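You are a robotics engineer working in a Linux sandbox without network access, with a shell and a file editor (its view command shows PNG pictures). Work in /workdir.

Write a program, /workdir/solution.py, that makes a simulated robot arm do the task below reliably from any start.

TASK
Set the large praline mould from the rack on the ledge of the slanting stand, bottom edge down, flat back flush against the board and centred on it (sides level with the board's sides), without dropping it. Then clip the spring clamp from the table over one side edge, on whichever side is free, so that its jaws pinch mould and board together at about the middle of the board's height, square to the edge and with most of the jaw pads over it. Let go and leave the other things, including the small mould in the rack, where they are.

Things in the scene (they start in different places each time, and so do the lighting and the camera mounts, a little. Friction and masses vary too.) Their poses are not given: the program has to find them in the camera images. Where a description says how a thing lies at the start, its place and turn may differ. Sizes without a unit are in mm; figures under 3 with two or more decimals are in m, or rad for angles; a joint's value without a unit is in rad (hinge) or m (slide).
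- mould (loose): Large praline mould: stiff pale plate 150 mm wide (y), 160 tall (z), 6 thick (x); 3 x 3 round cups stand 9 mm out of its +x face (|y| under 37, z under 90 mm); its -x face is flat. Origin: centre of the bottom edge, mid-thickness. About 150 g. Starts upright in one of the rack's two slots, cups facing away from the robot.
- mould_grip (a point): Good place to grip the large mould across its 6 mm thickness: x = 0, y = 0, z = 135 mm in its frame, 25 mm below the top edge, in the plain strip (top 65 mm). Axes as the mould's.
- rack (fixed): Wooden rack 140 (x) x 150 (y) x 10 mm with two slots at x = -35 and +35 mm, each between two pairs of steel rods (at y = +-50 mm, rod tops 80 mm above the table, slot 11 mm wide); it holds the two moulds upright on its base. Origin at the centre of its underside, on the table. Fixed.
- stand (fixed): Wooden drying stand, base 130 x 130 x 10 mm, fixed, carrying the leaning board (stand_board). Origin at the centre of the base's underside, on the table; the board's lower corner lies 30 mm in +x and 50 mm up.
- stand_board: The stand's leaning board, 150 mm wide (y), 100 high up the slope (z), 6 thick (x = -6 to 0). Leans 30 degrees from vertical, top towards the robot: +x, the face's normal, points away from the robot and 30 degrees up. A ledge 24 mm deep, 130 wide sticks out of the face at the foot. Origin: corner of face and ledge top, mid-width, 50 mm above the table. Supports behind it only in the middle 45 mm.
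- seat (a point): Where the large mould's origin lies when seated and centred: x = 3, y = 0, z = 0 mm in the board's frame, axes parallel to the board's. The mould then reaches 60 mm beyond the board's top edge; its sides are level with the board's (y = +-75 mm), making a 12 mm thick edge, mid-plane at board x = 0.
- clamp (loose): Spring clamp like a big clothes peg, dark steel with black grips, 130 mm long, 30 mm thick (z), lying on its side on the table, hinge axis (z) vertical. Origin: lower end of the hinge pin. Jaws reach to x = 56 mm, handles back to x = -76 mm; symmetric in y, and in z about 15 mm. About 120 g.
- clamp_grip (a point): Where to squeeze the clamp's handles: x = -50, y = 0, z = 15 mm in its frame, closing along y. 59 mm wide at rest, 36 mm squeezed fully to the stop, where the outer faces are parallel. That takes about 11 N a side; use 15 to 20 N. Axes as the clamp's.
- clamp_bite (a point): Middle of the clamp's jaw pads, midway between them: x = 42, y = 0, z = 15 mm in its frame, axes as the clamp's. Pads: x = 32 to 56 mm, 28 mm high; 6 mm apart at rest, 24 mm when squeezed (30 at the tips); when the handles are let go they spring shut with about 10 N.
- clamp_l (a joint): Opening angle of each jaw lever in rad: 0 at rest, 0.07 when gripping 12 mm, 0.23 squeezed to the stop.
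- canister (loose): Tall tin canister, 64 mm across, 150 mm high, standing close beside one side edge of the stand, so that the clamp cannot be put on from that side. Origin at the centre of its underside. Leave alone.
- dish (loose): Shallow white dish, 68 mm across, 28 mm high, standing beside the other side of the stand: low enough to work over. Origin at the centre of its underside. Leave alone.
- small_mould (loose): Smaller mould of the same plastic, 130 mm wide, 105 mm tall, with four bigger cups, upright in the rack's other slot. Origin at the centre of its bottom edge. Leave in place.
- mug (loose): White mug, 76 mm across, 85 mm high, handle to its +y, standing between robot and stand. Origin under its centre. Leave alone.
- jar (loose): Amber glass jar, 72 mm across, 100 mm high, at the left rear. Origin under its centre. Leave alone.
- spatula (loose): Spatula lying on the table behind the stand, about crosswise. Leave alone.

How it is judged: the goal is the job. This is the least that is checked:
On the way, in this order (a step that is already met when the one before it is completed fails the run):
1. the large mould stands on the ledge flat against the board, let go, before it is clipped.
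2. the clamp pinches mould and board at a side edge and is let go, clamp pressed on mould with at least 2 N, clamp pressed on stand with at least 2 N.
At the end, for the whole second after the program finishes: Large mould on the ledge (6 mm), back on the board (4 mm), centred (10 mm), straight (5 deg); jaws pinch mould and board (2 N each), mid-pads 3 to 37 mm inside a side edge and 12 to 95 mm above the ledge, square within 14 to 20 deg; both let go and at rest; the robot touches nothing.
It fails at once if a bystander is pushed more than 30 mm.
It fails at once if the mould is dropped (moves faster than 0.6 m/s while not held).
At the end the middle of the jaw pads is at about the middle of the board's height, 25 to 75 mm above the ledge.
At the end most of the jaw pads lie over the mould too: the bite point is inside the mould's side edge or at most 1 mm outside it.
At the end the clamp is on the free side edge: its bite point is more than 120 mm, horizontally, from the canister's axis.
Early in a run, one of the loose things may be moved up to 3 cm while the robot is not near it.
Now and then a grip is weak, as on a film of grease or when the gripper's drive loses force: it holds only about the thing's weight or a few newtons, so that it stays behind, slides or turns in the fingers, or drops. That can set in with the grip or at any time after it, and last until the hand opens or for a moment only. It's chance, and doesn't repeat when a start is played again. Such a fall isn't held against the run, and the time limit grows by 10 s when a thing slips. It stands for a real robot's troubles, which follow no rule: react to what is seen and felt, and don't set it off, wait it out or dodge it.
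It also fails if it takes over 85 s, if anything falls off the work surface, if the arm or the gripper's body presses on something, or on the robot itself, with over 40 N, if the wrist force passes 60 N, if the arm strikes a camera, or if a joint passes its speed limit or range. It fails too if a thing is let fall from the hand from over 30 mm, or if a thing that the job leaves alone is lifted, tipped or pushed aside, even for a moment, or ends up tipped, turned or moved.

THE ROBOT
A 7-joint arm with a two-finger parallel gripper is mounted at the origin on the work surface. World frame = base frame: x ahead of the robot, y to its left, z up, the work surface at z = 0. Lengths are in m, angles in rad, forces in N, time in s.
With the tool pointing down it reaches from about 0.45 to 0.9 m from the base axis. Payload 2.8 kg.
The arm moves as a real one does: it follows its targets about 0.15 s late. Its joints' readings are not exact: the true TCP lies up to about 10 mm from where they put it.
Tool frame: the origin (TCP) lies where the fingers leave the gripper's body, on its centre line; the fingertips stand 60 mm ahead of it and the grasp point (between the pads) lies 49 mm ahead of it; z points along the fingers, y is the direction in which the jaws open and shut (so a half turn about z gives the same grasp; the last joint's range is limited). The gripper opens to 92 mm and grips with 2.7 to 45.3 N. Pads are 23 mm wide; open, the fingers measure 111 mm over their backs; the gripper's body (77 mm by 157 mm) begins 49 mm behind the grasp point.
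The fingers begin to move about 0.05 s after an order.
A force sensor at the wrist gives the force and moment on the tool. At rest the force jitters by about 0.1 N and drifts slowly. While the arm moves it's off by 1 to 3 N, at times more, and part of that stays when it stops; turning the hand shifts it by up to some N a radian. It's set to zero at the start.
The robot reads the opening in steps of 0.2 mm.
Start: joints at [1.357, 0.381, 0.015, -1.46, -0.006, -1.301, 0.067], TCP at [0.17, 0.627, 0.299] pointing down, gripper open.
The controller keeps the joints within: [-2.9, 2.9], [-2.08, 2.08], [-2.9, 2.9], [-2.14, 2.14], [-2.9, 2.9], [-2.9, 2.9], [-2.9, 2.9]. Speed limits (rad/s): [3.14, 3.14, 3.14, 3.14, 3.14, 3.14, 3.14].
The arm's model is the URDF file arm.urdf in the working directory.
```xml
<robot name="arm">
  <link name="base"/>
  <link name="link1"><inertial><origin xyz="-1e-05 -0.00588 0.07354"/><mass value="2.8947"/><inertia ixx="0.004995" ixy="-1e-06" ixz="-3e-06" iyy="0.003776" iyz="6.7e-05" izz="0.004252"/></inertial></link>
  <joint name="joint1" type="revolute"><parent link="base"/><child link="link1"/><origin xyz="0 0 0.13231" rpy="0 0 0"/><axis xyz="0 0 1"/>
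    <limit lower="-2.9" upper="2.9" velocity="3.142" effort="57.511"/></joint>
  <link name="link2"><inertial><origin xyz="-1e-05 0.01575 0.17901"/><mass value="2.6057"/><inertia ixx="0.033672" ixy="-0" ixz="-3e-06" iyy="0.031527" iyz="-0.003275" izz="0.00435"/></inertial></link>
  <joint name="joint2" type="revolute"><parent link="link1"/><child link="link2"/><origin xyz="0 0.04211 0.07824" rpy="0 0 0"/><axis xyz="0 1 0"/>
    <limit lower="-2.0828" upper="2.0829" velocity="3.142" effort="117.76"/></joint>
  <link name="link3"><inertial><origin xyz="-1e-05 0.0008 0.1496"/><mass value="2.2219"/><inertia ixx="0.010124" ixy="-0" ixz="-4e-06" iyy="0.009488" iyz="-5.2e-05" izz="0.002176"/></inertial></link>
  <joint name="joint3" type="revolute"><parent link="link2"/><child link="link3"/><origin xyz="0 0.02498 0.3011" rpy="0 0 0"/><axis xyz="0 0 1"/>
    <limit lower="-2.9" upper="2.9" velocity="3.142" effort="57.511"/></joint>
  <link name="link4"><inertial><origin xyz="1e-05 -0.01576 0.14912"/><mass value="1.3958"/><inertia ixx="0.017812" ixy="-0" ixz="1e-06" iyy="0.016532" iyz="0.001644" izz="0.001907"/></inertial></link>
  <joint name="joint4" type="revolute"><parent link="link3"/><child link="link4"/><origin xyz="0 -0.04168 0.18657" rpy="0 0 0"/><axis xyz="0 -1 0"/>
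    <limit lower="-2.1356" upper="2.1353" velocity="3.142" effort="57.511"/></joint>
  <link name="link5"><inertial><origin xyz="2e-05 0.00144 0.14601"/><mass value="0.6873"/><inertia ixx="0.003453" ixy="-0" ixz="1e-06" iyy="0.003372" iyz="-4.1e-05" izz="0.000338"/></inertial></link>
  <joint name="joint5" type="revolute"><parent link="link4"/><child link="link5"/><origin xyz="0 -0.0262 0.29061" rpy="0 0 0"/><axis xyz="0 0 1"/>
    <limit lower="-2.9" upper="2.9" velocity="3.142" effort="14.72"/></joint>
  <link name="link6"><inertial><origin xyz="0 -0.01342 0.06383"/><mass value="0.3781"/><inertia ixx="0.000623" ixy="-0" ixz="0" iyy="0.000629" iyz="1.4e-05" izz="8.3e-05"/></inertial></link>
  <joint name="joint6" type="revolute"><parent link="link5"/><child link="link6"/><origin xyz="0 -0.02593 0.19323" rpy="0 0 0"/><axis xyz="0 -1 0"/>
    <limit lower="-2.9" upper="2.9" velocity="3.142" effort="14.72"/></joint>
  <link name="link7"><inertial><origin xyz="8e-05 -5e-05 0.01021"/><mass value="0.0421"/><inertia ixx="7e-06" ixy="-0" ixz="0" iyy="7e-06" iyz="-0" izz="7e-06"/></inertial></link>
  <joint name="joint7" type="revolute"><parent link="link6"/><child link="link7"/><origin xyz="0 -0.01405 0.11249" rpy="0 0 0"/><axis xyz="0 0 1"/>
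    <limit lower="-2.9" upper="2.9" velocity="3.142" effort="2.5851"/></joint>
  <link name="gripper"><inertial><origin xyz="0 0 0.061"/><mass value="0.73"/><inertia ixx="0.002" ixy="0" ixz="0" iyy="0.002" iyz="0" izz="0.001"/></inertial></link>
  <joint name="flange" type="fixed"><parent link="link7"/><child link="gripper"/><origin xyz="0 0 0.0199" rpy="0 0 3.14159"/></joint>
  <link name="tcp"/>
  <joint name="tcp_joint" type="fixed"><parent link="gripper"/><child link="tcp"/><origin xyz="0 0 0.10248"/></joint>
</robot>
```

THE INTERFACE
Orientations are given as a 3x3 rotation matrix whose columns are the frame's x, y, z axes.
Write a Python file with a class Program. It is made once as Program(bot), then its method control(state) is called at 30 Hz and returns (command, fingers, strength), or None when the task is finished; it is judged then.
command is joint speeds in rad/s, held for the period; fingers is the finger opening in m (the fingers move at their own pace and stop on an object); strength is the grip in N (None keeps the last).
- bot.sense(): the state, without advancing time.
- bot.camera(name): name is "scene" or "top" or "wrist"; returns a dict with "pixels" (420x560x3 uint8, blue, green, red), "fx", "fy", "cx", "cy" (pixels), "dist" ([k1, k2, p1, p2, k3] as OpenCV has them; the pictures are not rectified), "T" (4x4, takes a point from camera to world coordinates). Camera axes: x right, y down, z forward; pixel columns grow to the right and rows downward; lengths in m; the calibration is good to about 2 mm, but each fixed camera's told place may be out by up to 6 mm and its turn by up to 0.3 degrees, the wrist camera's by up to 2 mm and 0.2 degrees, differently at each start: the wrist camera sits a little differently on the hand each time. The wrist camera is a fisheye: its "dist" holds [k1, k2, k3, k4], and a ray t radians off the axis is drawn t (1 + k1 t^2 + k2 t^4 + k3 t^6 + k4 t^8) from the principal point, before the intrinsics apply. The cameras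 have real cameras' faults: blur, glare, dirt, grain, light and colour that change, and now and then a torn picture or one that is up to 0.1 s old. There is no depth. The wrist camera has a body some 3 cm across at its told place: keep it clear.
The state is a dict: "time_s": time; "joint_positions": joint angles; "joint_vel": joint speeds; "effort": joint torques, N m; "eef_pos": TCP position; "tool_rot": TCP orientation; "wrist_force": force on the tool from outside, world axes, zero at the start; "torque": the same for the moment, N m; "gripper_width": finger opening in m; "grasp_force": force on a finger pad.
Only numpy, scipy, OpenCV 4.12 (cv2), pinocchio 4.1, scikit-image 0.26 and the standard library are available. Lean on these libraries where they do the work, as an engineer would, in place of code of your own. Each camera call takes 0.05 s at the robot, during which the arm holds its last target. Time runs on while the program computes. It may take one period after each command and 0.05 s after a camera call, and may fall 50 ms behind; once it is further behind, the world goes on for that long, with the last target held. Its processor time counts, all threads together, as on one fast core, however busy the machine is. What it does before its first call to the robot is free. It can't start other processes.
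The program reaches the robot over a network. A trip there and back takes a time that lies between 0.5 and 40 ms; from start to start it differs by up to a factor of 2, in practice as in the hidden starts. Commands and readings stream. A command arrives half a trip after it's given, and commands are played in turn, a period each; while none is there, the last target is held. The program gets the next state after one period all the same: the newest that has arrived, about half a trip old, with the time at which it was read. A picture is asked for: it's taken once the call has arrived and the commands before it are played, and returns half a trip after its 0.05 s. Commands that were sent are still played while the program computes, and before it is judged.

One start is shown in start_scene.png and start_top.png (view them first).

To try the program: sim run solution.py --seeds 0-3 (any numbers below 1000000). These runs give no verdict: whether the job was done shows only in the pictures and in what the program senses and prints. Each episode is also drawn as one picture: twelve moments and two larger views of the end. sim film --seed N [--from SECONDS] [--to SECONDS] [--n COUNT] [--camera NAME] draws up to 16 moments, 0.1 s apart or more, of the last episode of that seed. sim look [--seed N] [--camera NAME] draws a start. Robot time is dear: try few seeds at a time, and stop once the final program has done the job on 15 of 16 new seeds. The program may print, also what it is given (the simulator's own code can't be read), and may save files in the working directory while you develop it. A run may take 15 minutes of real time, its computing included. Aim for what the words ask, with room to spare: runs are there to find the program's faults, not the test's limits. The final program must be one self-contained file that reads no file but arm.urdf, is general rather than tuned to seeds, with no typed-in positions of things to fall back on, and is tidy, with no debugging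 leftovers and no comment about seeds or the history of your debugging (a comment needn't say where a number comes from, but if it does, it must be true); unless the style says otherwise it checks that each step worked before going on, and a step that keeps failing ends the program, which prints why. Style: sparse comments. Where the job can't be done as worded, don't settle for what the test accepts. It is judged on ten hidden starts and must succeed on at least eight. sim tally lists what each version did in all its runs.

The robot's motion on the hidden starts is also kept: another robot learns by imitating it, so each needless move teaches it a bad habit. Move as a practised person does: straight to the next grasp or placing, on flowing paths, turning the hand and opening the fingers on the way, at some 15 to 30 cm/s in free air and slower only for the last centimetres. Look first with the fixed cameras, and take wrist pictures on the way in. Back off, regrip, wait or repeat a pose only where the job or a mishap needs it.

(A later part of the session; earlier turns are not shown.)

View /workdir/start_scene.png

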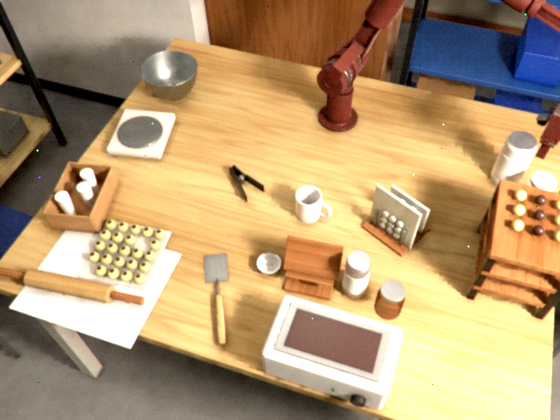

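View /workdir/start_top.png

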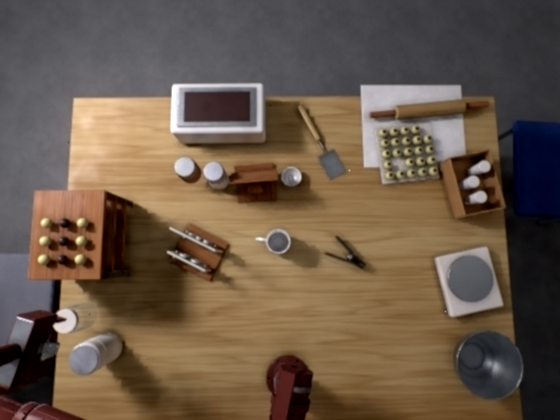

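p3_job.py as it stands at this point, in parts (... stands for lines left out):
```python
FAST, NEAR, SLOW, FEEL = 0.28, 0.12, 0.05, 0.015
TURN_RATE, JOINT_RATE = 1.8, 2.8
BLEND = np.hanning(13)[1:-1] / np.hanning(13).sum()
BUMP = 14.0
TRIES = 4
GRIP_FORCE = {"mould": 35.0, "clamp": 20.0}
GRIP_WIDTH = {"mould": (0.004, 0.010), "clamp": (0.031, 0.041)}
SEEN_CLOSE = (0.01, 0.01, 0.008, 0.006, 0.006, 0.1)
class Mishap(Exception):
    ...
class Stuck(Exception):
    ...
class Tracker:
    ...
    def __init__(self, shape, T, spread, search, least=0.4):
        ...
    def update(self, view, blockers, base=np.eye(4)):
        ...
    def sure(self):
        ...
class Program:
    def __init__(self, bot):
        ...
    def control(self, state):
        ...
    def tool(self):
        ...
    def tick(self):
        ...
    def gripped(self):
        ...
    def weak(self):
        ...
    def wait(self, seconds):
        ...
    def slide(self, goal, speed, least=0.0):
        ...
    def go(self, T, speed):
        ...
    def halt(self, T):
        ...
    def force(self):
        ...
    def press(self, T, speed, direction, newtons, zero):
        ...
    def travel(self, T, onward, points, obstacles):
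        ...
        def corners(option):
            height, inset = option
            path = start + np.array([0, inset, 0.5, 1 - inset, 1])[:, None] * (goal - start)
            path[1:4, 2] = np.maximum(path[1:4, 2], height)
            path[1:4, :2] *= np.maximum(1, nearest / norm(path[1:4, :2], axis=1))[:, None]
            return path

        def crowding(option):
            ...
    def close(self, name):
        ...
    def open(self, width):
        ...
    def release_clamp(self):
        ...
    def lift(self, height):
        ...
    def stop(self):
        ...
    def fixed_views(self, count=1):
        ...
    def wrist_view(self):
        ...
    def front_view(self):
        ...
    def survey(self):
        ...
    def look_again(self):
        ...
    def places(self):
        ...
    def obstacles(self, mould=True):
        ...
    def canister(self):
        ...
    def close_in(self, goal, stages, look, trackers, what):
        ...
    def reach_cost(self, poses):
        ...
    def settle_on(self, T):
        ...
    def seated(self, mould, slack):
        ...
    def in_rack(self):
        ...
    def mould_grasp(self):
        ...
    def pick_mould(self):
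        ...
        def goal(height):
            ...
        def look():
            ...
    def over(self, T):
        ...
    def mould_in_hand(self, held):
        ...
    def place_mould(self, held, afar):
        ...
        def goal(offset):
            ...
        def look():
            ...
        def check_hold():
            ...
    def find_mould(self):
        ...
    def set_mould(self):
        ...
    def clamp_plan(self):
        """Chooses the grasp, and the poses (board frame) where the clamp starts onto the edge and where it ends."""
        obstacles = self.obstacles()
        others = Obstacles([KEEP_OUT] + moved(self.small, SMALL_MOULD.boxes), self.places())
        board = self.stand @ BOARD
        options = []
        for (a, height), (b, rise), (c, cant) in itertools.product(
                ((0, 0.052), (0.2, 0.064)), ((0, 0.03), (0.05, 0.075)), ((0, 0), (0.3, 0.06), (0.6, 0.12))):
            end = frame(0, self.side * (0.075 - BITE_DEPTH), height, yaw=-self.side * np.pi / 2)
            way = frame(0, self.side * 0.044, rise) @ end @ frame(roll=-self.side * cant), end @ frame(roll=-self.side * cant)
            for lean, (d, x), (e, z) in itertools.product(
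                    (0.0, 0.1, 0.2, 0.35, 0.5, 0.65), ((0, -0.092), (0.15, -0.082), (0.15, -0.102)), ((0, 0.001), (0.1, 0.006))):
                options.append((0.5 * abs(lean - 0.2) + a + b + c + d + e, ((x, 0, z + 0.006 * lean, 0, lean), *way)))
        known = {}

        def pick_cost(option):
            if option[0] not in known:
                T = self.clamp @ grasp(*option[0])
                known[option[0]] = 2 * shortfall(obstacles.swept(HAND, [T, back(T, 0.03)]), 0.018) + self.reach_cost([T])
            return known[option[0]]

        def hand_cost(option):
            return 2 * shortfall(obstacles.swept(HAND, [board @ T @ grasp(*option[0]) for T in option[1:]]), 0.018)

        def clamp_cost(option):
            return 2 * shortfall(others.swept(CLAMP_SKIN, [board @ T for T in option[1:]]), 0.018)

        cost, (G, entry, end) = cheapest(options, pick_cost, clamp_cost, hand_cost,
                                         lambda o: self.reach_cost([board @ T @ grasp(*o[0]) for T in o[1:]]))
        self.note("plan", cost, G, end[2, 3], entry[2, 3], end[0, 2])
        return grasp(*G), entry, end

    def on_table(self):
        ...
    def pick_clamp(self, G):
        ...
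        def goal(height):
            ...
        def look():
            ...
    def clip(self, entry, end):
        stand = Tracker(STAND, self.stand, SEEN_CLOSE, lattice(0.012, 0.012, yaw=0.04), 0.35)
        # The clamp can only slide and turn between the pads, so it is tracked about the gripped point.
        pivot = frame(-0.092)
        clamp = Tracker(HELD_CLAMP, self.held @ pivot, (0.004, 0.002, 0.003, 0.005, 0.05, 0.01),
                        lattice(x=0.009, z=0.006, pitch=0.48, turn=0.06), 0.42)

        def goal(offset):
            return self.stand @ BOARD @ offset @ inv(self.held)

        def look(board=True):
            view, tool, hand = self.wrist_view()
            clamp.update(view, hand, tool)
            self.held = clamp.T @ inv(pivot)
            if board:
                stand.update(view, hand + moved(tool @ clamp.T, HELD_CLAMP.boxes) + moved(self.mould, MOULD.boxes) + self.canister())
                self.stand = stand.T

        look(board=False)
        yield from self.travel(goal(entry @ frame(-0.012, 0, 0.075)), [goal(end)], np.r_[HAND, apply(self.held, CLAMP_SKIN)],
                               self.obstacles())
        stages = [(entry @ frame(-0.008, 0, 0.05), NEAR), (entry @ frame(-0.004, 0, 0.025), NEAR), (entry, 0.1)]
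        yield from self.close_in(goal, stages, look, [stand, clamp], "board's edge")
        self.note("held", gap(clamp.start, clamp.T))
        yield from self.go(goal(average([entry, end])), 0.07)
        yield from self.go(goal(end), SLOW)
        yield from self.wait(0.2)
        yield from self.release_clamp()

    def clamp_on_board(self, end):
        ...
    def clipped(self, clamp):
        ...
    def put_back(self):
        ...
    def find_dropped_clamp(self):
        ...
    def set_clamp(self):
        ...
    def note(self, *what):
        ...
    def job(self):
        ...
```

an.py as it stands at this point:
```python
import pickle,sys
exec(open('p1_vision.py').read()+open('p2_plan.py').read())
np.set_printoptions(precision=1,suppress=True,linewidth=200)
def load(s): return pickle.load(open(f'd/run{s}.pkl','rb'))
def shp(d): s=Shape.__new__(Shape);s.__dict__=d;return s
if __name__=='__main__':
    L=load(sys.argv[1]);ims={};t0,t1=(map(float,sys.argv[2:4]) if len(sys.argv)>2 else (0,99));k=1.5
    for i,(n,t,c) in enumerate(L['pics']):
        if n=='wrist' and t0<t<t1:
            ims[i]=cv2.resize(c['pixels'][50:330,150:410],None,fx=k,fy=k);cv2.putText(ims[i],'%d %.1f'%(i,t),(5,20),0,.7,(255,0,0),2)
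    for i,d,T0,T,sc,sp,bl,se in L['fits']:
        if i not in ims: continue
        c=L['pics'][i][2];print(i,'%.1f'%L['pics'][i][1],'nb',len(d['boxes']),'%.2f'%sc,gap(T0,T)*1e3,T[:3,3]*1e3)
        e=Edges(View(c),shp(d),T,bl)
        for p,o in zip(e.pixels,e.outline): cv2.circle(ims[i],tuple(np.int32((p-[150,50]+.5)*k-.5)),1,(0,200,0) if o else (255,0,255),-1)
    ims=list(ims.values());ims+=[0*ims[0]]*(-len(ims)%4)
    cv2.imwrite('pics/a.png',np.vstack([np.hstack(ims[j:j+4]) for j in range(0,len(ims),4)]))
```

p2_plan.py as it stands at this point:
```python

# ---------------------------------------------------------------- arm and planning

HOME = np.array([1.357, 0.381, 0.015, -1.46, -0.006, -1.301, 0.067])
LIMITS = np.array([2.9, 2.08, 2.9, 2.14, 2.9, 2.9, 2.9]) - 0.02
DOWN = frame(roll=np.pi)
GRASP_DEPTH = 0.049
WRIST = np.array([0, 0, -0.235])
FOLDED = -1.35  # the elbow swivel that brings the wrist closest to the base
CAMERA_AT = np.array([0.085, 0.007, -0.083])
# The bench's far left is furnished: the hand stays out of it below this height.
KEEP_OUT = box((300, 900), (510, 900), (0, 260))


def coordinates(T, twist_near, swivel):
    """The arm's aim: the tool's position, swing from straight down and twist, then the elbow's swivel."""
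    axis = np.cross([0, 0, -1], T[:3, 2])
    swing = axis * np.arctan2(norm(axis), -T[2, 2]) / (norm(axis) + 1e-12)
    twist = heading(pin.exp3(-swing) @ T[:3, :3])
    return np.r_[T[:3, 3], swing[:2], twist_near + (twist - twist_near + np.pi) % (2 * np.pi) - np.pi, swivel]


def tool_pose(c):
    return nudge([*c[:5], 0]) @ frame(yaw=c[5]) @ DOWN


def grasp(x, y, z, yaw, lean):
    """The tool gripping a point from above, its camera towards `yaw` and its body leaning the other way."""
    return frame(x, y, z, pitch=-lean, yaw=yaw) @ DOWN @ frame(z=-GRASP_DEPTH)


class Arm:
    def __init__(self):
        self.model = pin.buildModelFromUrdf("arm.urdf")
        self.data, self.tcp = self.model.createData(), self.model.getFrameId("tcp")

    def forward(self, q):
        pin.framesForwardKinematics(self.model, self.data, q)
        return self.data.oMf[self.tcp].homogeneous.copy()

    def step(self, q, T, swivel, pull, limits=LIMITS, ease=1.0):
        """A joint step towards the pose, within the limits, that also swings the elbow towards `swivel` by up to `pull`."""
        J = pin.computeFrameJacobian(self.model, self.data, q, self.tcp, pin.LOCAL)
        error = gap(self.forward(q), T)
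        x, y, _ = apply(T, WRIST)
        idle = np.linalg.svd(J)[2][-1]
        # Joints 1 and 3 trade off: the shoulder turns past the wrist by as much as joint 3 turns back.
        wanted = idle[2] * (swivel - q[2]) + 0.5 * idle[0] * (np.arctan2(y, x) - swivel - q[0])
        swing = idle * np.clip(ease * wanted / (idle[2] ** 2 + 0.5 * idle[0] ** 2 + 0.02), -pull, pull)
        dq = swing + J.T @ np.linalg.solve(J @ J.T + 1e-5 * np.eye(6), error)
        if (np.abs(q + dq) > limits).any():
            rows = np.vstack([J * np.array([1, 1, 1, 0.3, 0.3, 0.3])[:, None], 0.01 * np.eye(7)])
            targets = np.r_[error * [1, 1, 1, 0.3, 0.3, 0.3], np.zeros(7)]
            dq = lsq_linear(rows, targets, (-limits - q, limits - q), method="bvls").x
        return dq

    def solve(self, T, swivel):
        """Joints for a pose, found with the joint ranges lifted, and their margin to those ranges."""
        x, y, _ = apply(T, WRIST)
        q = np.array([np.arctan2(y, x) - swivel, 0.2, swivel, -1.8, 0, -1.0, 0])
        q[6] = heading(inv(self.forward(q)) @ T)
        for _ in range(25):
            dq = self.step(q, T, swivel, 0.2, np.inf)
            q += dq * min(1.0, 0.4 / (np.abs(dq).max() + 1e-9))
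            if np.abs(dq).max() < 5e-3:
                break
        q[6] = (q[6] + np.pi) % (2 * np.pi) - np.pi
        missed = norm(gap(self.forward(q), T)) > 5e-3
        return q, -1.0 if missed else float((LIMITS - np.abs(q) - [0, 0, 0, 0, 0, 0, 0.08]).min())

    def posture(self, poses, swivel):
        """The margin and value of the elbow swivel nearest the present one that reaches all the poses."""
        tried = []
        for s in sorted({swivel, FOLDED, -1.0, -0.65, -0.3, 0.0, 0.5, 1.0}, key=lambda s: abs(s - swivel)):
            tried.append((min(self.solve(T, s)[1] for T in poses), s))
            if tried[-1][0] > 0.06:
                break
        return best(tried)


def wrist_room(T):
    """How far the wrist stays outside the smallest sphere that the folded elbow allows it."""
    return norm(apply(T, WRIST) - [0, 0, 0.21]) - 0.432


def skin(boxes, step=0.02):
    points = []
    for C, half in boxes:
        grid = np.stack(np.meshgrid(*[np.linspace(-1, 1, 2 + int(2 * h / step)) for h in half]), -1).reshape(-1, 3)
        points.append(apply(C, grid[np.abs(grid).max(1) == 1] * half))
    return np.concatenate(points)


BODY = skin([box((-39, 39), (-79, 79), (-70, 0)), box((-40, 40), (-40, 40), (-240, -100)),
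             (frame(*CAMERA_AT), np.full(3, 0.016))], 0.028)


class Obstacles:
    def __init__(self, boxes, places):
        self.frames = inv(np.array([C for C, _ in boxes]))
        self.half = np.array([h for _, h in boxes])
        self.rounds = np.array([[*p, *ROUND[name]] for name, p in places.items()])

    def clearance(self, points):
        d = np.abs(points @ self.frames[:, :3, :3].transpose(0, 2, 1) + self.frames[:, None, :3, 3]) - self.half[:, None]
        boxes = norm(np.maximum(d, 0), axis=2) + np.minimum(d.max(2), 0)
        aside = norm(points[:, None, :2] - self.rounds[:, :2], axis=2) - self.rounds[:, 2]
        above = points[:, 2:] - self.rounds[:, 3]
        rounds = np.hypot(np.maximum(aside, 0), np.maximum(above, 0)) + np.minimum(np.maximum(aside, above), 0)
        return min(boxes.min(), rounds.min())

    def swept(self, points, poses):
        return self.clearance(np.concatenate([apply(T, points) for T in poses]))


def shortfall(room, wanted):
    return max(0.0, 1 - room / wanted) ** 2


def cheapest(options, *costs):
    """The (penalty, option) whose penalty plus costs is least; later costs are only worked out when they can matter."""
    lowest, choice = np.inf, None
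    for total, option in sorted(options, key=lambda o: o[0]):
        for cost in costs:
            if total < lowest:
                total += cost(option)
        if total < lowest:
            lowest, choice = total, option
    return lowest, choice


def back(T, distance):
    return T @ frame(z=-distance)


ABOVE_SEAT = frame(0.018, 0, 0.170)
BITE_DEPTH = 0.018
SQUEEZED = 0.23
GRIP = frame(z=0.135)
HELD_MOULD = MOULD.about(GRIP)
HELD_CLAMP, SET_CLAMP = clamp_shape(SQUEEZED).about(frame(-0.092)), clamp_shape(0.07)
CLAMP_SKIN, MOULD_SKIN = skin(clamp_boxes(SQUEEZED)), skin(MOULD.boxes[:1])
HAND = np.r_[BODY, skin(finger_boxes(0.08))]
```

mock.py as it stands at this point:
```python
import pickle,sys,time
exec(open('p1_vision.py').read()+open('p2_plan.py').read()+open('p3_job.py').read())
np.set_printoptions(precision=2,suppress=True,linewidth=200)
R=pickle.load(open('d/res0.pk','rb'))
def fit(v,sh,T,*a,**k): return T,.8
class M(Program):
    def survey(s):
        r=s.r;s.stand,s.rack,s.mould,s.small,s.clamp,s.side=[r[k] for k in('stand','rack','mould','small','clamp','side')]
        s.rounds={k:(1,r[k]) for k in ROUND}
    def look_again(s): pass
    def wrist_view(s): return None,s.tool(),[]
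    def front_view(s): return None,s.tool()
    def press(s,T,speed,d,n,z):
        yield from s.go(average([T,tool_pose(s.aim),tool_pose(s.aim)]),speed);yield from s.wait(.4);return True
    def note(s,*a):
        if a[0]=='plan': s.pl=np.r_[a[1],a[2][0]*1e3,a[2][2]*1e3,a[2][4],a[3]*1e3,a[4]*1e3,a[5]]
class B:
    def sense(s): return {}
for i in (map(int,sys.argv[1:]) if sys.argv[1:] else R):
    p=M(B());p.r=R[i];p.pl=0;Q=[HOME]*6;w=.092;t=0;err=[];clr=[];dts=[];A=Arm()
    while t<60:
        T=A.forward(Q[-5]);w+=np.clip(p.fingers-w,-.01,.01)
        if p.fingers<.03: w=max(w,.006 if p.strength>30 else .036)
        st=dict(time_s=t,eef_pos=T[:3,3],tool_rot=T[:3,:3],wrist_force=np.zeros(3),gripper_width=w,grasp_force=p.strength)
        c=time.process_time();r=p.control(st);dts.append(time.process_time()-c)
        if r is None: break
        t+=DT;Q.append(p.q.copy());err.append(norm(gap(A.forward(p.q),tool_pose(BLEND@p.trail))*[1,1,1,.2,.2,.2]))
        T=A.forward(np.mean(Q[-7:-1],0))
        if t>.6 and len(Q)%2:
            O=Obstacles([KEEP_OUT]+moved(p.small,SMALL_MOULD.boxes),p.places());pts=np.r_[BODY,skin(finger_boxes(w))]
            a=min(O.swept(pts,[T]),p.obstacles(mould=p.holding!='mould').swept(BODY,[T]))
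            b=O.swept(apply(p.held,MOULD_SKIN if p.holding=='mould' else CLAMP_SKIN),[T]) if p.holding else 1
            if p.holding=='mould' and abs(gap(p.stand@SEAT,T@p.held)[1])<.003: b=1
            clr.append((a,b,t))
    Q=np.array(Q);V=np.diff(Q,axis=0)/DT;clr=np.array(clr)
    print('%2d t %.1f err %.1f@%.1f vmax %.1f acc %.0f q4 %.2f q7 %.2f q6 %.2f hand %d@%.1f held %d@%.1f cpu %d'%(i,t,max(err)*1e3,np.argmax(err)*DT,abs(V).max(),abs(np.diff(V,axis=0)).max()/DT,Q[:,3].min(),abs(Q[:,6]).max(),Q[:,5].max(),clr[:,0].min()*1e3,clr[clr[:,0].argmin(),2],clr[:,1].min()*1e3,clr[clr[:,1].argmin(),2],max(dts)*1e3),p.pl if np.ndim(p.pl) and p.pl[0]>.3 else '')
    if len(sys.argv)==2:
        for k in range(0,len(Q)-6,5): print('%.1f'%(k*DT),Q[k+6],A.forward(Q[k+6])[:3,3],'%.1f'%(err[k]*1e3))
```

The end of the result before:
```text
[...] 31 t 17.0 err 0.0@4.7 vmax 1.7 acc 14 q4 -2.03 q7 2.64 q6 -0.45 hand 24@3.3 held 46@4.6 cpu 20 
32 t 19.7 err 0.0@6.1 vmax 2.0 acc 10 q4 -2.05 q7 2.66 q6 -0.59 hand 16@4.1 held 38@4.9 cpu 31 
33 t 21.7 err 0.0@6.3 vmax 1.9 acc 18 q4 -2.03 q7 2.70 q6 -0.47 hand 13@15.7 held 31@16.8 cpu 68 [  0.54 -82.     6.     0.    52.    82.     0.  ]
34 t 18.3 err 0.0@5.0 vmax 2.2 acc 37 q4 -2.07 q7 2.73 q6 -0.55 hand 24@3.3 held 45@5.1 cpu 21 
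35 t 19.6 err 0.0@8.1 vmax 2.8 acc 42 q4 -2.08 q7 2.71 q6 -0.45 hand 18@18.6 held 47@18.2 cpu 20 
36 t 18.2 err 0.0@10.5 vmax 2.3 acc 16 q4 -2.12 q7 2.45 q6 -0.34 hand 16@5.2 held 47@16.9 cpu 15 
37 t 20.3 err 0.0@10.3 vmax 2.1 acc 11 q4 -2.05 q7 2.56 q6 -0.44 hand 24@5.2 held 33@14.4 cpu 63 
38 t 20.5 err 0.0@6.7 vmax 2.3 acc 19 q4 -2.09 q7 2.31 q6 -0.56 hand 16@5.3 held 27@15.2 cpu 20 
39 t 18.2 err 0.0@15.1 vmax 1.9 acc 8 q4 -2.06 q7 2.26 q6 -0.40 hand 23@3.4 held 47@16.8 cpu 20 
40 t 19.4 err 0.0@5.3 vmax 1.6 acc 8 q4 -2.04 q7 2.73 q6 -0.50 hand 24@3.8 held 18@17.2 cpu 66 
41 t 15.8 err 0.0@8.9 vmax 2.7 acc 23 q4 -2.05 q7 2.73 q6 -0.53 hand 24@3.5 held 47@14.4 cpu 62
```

```bash
cd /workdir; export OMP_NUM_THREADS=1 OPENBLAS_NUM_THREADS=1
python3 - <<'E'
s=open('p3_job.py').read()
s=s.replace('''(b, rise), (c, cant) in itertools.product(
                ((0, 0.052), (0.2, 0.064)), ((0, 0.03), (0.05, 0.075)), (''','''(b, out, up), (c, cant) in itertools.product(
                ((0, 0.052), (0.2, 0.064)), ((0, 0.044, 0.03), (0.05, 0.044, 0.075), (0.2, 0, 0.135)), (''').replace("frame(0, self.side * 0.044, rise) @ end","frame(0, self.side * out, up) @ end")
s=s.replace('''goal(entry @ frame(-0.012, 0, 0.075))''','''goal(entry @ frame(-0.006, 0, 0.075))''').replace("[(entry @ frame(-0.008, 0, 0.05), NEAR), (entry @ frame(-0.004, 0, 0.025), NEAR), (entry, 0.1)]","[(entry @ frame(-0.004, 0, 0.05), NEAR), (entry @ frame(-0.002, 0, 0.025), NEAR), (entry, 0.1)]")
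s=s.replace("[board @ T for T in option[1:]]), 0.018)","[board @ T for T in (*option[1:], average(option[1:]))]), 0.018)")
open('p3_job.py','w').write(s)
E
python3 mock.py 4 16 28 7 40 9| grep -v Done; python3 mock.py 2 | sed -n '2p;95,125p'
```

```text
 4 t 20.6 err 0.0@16.0 vmax 2.4 acc 11 q4 -2.06 q7 2.22 q6 -0.40 hand -1@13.0 held 5@18.6 cpu 72 [  3.31 -92.     6.6    0.1   52.   187.     0.  ]
16 t 20.0 err 0.0@6.1 vmax 2.3 acc 21 q4 -2.07 q7 2.72 q6 -0.47 hand 5@18.4 held 49@18.6 cpu 422 [  1.18 -92.     1.     0.    52.    82.     0.12]
28 t 18.8 err 0.0@15.5 vmax 1.6 acc 8 q4 -2.04 q7 2.71 q6 -0.55 hand 16@17.2 held 2@17.4 cpu 162 [  1.79 -92.     2.2    0.2   64.    94.     0.  ]
 7 t 18.6 err 0.0@15.3 vmax 1.6 acc 8 q4 -2.01 q7 2.61 q6 -0.49 hand 18@17.8 held 26@17.3 cpu 52 
40 t 19.4 err 0.0@5.3 vmax 1.6 acc 8 q4 -2.04 q7 2.73 q6 -0.50 hand 24@3.8 held 19@17.2 cpu 64 
 9 t 18.9 err 0.0@6.7 vmax 2.3 acc 27 q4 -2.04 q7 2.58 q6 -0.45 hand 13@17.0 held 47@17.6 cpu 65 [  0.33 -92.     6.     0.    52.    82.     0.  ]
 2 t 20.4 err 20.1@17.4 vmax 2.8 acc 80 q4 -2.12 q7 2.76 q6 -0.53 hand 4@15.6 held 22@16.0 cpu 315 [  1.34 -82.     6.     0.    52.    82.     0.06]
15.3 [ 0.55  0.33  0.02 -1.98 -0.01 -0.84 -2.75] [0.46 0.25 0.11] 0.0
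15.5 [ 0.56  0.27  0.01 -1.96 -0.01 -0.9  -2.73] [0.46 0.24 0.15] 0.0
15.7 [ 0.58  0.2  -0.05 -1.96 -0.01 -0.96 -2.66] [0.45 0.22 0.19] 0.0
15.8 [ 0.62  0.13 -0.12 -1.94 -0.02 -1.02 -2.58] [0.45 0.2  0.23] 0.0
16.0 [ 0.65  0.07 -0.19 -1.92 -0.04 -1.08 -2.5 ] [0.45 0.17 0.27] 0.0
16.2 [ 0.7   0.02 -0.26 -1.9  -0.07 -1.13 -2.4 ] [0.45 0.15 0.3 ] 0.0
16.3 [ 0.75 -0.03 -0.36 -1.92 -0.1  -1.11 -2.25] [0.45 0.11 0.31] 0.0
16.5 [ 0.81 -0.07 -0.48 -1.96 -0.15 -1.06 -2.08] [0.44 0.06 0.32] 0.0
16.7 [ 0.87 -0.12 -0.61 -1.99 -0.2  -1.01 -1.9 ] [0.44 0.02 0.32] 0.0
16.8 [ 0.93 -0.16 -0.73 -2.01 -0.26 -0.96 -1.72] [ 0.44 -0.03  0.31] 0.0
17.0 [ 0.99 -0.2  -0.85 -2.05 -0.33 -0.9  -1.54] [ 0.44 -0.07  0.3 ] 0.0
17.2 [ 1.04 -0.24 -0.95 -2.11 -0.39 -0.8  -1.37] [ 0.43 -0.11  0.28] 0.0
17.3 [ 0.76 -0.08 -0.9  -2.12 -0.09 -0.65 -1.58] [ 0.43 -0.14  0.25] 10.4
17.5 [ 1.03  0.12 -1.25 -2.12  0.27 -0.56 -1.83] [ 0.43 -0.15  0.22] 10.0
17.7 [ 0.95  0.23 -1.24 -2.12  0.51 -0.53 -2.04] [ 0.43 -0.15  0.21] 0.0
17.8 [ 0.85  0.35 -1.22 -2.1   0.76 -0.56 -2.27] [ 0.44 -0.15  0.19] 0.0
18.0 [ 0.81  0.48 -1.25 -2.09  1.   -0.62 -2.47] [ 0.45 -0.15  0.18] 0.0
18.2 [ 0.81  0.6  -1.3  -2.08  1.16 -0.7  -2.58] [ 0.46 -0.15  0.17] 0.0
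18.3 [ 0.83  0.67 -1.33 -2.08  1.24 -0.74 -2.62] [ 0.46 -0.14  0.16] 0.0
18.5 [ 0.84  0.71 -1.34 -2.08  1.29 -0.76 -2.63] [ 0.46 -0.13  0.16] 0.0
18.7 [ 0.85  0.74 -1.34 -2.08  1.32 -0.77 -2.64] [ 0.47 -0.12  0.15] 0.0
18.8 [ 0.86  0.77 -1.35 -2.08  1.35 -0.78 -2.64] [ 0.47 -0.12  0.15] 0.0
19.0 [ 0.86  0.79 -1.35 -2.07  1.37 -0.79 -2.64] [ 0.47 -0.11  0.14] 0.0
19.2 [ 0.87  0.8  -1.35 -2.07  1.38 -0.8  -2.64] [ 0.47 -0.11  0.14] 0.0
19.3 [ 0.87  0.8  -1.35 -2.07  1.38 -0.8  -2.64] [ 0.47 -0.11  0.14] 0.0
19.5 [ 0.87  0.8  -1.36 -2.07  1.38 -0.8  -2.64] [ 0.47 -0.11  0.14] 0.0
19.7 [ 0.87  0.8  -1.36 -2.07  1.37 -0.8  -2.64] [ 0.47 -0.11  0.15] 0.0
19.8 [ 0.91  0.76 -1.39 -2.08  1.31 -0.8  -2.59] [ 0.47 -0.11  0.16] 0.0
20.0 [ 0.98  0.67 -1.42 -2.09  1.18 -0.75 -2.49] [ 0.45 -0.11  0.18] 0.0
20.2 [ 1.04  0.56 -1.41 -2.09  1.02 -0.68 -2.36] [ 0.45 -0.11  0.2 ] 0.0
20.3 [ 1.06  0.49 -1.38 -2.1   0.92 -0.63 -2.28] [ 0.45 -0.11  0.2 ] 0.0
```

```bash
cd /workdir; export OMP_NUM_THREADS=1 OPENBLAS_NUM_THREADS=1
python3 - <<'E'
s=open('p2_plan.py').read()
s=s.replace("        swing = idle * np.clip","        wanted += 60 * idle[3] * max(0.0, -2.03 - q[3])\n        swing = idle * np.clip").replace("0.3, 0.3, 0.3], np.zeros(7)]","0.3, 0.3, 0.3], 0.01 * swing]")
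open('p2_plan.py','w').write(s)
s=open('p3_job.py').read()
s=s.replace("            path[1:4, :2] *=","            path[2:4, 6] = np.minimum(path[2:4, 6], start[6] + np.array([0.7, 1.0]) * (swivel - start[6]))\n            path[1:4, :2] *=")
open('p3_job.py','w').write(s)
import pickle,numpy as np
r=pickle.load(open('d/res0.pk','rb'))[28]
for k in('jar','mug','dish','canister'): print(k,(np.linalg.inv(r['stand'])@np.r_[r[k],0,1])[:2])
E
python3 mock.py | grep -v Done | awk '{split($5,a,"@"); if (a[1]>0.5||$9>28||$11<-2.11) print}'
```

```text
jar [0.04129299 0.20940623]
mug [-0.08872569 -0.1328322 ]
dish [-0.01257235  0.12299718]
canister [ 0.01049507 -0.11802542]
Stopped: the arm cannot reach
 2 t 15.3 err 0.1@7.1 vmax 1.9 acc 33 q4 -2.06 q7 2.88 q6 -0.75 hand 8@13.8 held 58@7.3 cpu 414 [  1.33 -82.     6.     0.    52.    82.     0.06]
 3 t 18.8 err 1.3@15.3 vmax 2.8 acc 42 q4 -2.03 q7 2.65 q6 -0.53 hand 24@5.2 held 47@17.5 cpu 68 
Stopped: the arm cannot reach
 9 t 18.9 err 1.8@8.3 vmax 2.8 acc 34 q4 -2.11 q7 2.58 q6 -0.45 hand 13@17.0 held 47@17.6 cpu 69 [  0.33 -92.     6.     0.    52.    82.     0.  ]
11 t 15.8 err 0.0@4.9 vmax 1.7 acc 29 q4 -2.05 q7 2.70 q6 -0.53 hand 23@3.1 held 46@4.4 cpu 43 
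34 t 18.3 err 0.0@5.0 vmax 2.2 acc 37 q4 -2.05 q7 2.73 q6 -0.62 hand 24@3.3 held 45@5.1 cpu 29 
35 t 19.6 err 0.0@8.0 vmax 2.2 acc 56 q4 -2.07 q7 2.70 q6 -0.46 hand 18@18.6 held 47@18.2 cpu 28
```

```bash
cd /workdir; export OMP_NUM_THREADS=1 OPENBLAS_NUM_THREADS=1
python3 - <<'E'
s=open('p2_plan.py').read()
a=s.index("        wanted = idle[2]");b=s.index("        dq = swing +")
s=s[:a]+'''        away = np.array([np.arctan2(y, x) - swivel - q[0], swivel - q[2], max(0.0, -2.03 - q[3])])
        weights = np.array([0.5, 1.0, 40.0 * (q[3] < -2.03)]) * idle[[0, 2, 3]]
        swing = idle * np.clip(ease * (weights @ away) / (weights @ idle[[0, 2, 3]] + 0.05), -pull, pull)
'''+s[b:]
s=s.replace("        missed = norm(gap(self.forward(q), T)) > 5e-3\n","        missed = norm(gap(self.forward(q), T)) > 0.02\n")
open('p2_plan.py','w').write(s)
s=open('p3_job.py').read()
s=s.replace("for (a, height), (b","for (a, height, tip), (b").replace("((0, 0.052), (0.2, 0.064)), ((0, 0.044","((0, 0.052, 0), (0.2, 0.064, 0), (0.7, 0.064, 0.11)),\n                ((0, 0.044")
s=s.replace("height, yaw=-self.side * np.pi / 2)\n            way = frame(0, self.side * out, up) @ end @ frame(roll=-self.side * cant), end @ frame(roll=-self.side * cant)","height, -self.side * cant, tip, -self.side * np.pi / 2)\n            way = frame(0, self.side * out, up) @ end, end")
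open('p3_job.py','w').write(s)
E
python3 mock.py | grep -v Done | awk '{split($5,a,"@"); if (a[1]>0.5||$9>28||$11<-2.11||NF>23) print}'
```

```text
 2 t 20.4 err 24.6@17.4 vmax 2.8 acc 96 q4 -2.12 q7 2.68 q6 -0.54 hand 4@15.6 held 22@16.0 cpu 395 [  1.33 -82.     6.     0.    52.    82.     0.06]
 3 t 18.8 err 4.5@8.2 vmax 2.8 acc 90 q4 -2.10 q7 2.65 q6 -0.48 hand 24@5.2 held 47@17.5 cpu 70 
 4 t 20.6 err 0.0@16.0 vmax 2.4 acc 11 q4 -2.05 q7 2.22 q6 -0.40 hand -1@13.0 held 5@18.6 cpu 71 [  3.31 -92.     6.6    0.1   52.   187.     0.  ]
 6 t 20.5 err 0.0@17.3 vmax 2.7 acc 10 q4 -2.07 q7 2.72 q6 -0.47 hand -3@14.8 held 16@18.1 cpu 68 [  3.18 -82.     6.     0.    52.    82.     0.  ]
 9 t 18.9 err 2.5@8.3 vmax 2.8 acc 72 q4 -2.12 q7 2.58 q6 -0.45 hand 13@17.0 held 47@17.6 cpu 70 [  0.33 -92.     6.     0.    52.    82.     0.  ]
10 t 16.8 err 0.0@13.8 vmax 1.3 acc 8 q4 -2.12 q7 2.39 q6 -0.40 hand 16@3.2 held 27@4.0 cpu 19 
11 t 15.8 err 2.8@4.8 vmax 2.8 acc 75 q4 -2.05 q7 2.70 q6 -0.52 hand 23@3.1 held 46@4.4 cpu 42 
16 t 19.2 err 3.4@7.9 vmax 2.8 acc 89 q4 -2.11 q7 2.72 q6 -0.50 hand 5@17.6 held 49@17.8 cpu 501 [  1.18 -92.     1.     0.    52.    82.     0.12]
19 t 17.5 err 0.0@4.8 vmax 2.2 acc 19 q4 -2.07 q7 2.70 q6 -0.70 hand 23@3.1 held 45@5.0 cpu 594 [  0.6  -92.     2.2    0.2   52.    82.     0.12]
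28 t 19.0 err 0.0@15.7 vmax 1.6 acc 8 q4 -2.04 q7 2.77 q6 -0.55 hand 23@4.9 held 14@17.7 cpu 117 [  0.85 -92.     2.2    0.2   64.    94.     0.  ]
29 t 16.3 err 0.0@5.4 vmax 1.9 acc 47 q4 -2.02 q7 2.74 q6 -0.55 hand 24@3.6 held 47@15.0 cpu 25 
32 t 19.4 err 0.0@5.9 vmax 2.2 acc 51 q4 -2.02 q7 2.66 q6 -0.57 hand 23@4.1 held 38@4.8 cpu 29 
33 t 21.8 err 0.0@11.2 vmax 2.1 acc 22 q4 -2.06 q7 2.70 q6 -0.47 hand 13@15.8 held 33@16.8 cpu 65 [  0.54 -82.     6.     0.    52.    82.     0.  ]
35 t 19.6 err 0.0@8.0 vmax 2.2 acc 40 q4 -2.07 q7 2.70 q6 -0.45 hand 18@18.6 held 47@18.2 cpu 22 
36 t 17.8 err 0.0@10.3 vmax 1.8 acc 11 q4 -2.12 q7 2.58 q6 -0.37 hand 23@5.2 held 36@6.7 cpu 11
```

```bash
cd /workdir; export OMP_NUM_THREADS=1 OPENBLAS_NUM_THREADS=1; sed -i 's/range(0,len(Q)-6,5)/range(0,len(Q)-6,3)/' mock.py; python3 mock.py 3 | awk '$1>6.6 && $1<9.6'
```

```text
6.7 [ 1.09 -0.22 -0.97 -1.9  -0.22 -1.09 -1.29] [ 0.44 -0.08  0.35] 0.0
6.8 [ 1.18 -0.31 -0.92 -1.94 -0.35 -1.08 -1.15] [ 0.44 -0.05  0.36] 0.0
6.9 [ 1.28 -0.38 -0.88 -1.98 -0.47 -1.08 -1.  ] [ 0.44 -0.03  0.36] 0.0
7.0 [ 1.38 -0.45 -0.86 -2.01 -0.59 -1.09 -0.86] [0.44 0.   0.36] 0.0
7.1 [ 1.49 -0.5  -0.84 -2.04 -0.71 -1.11 -0.73] [0.44 0.03 0.36] 0.0
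7.2 [ 1.58 -0.53 -0.84 -2.06 -0.79 -1.13 -0.64] [0.44 0.05 0.36] 0.0
7.3 [ 1.64 -0.54 -0.87 -2.08 -0.84 -1.12 -0.59] [0.44 0.06 0.36] 0.0
7.4 [ 1.65 -0.52 -0.9  -2.08 -0.84 -1.09 -0.59] [0.45 0.06 0.34] 0.0
7.5 [ 1.65 -0.49 -0.93 -2.09 -0.83 -1.04 -0.6 ] [0.45 0.06 0.33] 0.0
7.6 [ 1.64 -0.45 -0.97 -2.1  -0.81 -0.99 -0.62] [0.46 0.06 0.32] 0.0
7.7 [ 1.64 -0.4  -1.   -2.1  -0.78 -0.93 -0.64] [0.46 0.06 0.31] 0.0
7.8 [ 1.63 -0.34 -1.04 -2.1  -0.74 -0.86 -0.67] [0.47 0.06 0.3 ] 0.0
7.9 [ 1.63 -0.28 -1.08 -2.1  -0.69 -0.79 -0.71] [0.47 0.06 0.29] 0.0
8.0 [ 1.63 -0.2  -1.13 -2.1  -0.61 -0.72 -0.77] [0.48 0.07 0.28] 0.0
8.1 [ 1.66 -0.09 -1.22 -2.1  -0.48 -0.63 -0.87] [0.48 0.07 0.27] 0.0
8.2 [ 1.62  0.03 -1.25 -2.09 -0.25 -0.56 -1.06] [0.49 0.07 0.26] 4.5
8.3 [ 1.48  0.15 -1.19 -2.07 -0.01 -0.51 -1.28] [0.49 0.07 0.25] 0.0
8.4 [ 1.43  0.22 -1.19 -2.06  0.16 -0.49 -1.43] [0.5  0.07 0.24] 0.0
8.5 [ 1.39  0.28 -1.19 -2.05  0.31 -0.48 -1.57] [0.5  0.07 0.23] 0.0
8.6 [ 1.38  0.34 -1.21 -2.04  0.46 -0.49 -1.7 ] [0.5  0.07 0.23] 0.0
8.7 [ 1.37  0.39 -1.23 -2.04  0.57 -0.5  -1.79] [0.5  0.07 0.22] 0.0
8.8 [ 1.36  0.42 -1.25 -2.03  0.64 -0.51 -1.86] [0.5  0.07 0.22] 0.0
8.9 [ 1.36  0.46 -1.27 -2.03  0.73 -0.53 -1.93] [0.5  0.07 0.22] 0.0
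9.0 [ 1.36  0.5  -1.3  -2.02  0.8  -0.55 -1.99] [0.5  0.07 0.22] 0.0
9.1 [ 1.36  0.53 -1.31 -2.02  0.84 -0.57 -2.03] [0.5  0.07 0.22] 0.0
9.2 [ 1.36  0.54 -1.33 -2.02  0.87 -0.58 -2.05] [0.5  0.07 0.22] 0.0
9.3 [ 1.36  0.55 -1.33 -2.01  0.89 -0.59 -2.07] [0.5  0.07 0.22] 0.0
9.4 [ 1.36  0.56 -1.34 -2.01  0.91 -0.59 -2.08] [0.5  0.07 0.22] 0.0
9.5 [ 1.36  0.56 -1.34 -2.01  0.91 -0.6  -2.08] [0.5  0.07 0.22] 0.0
```

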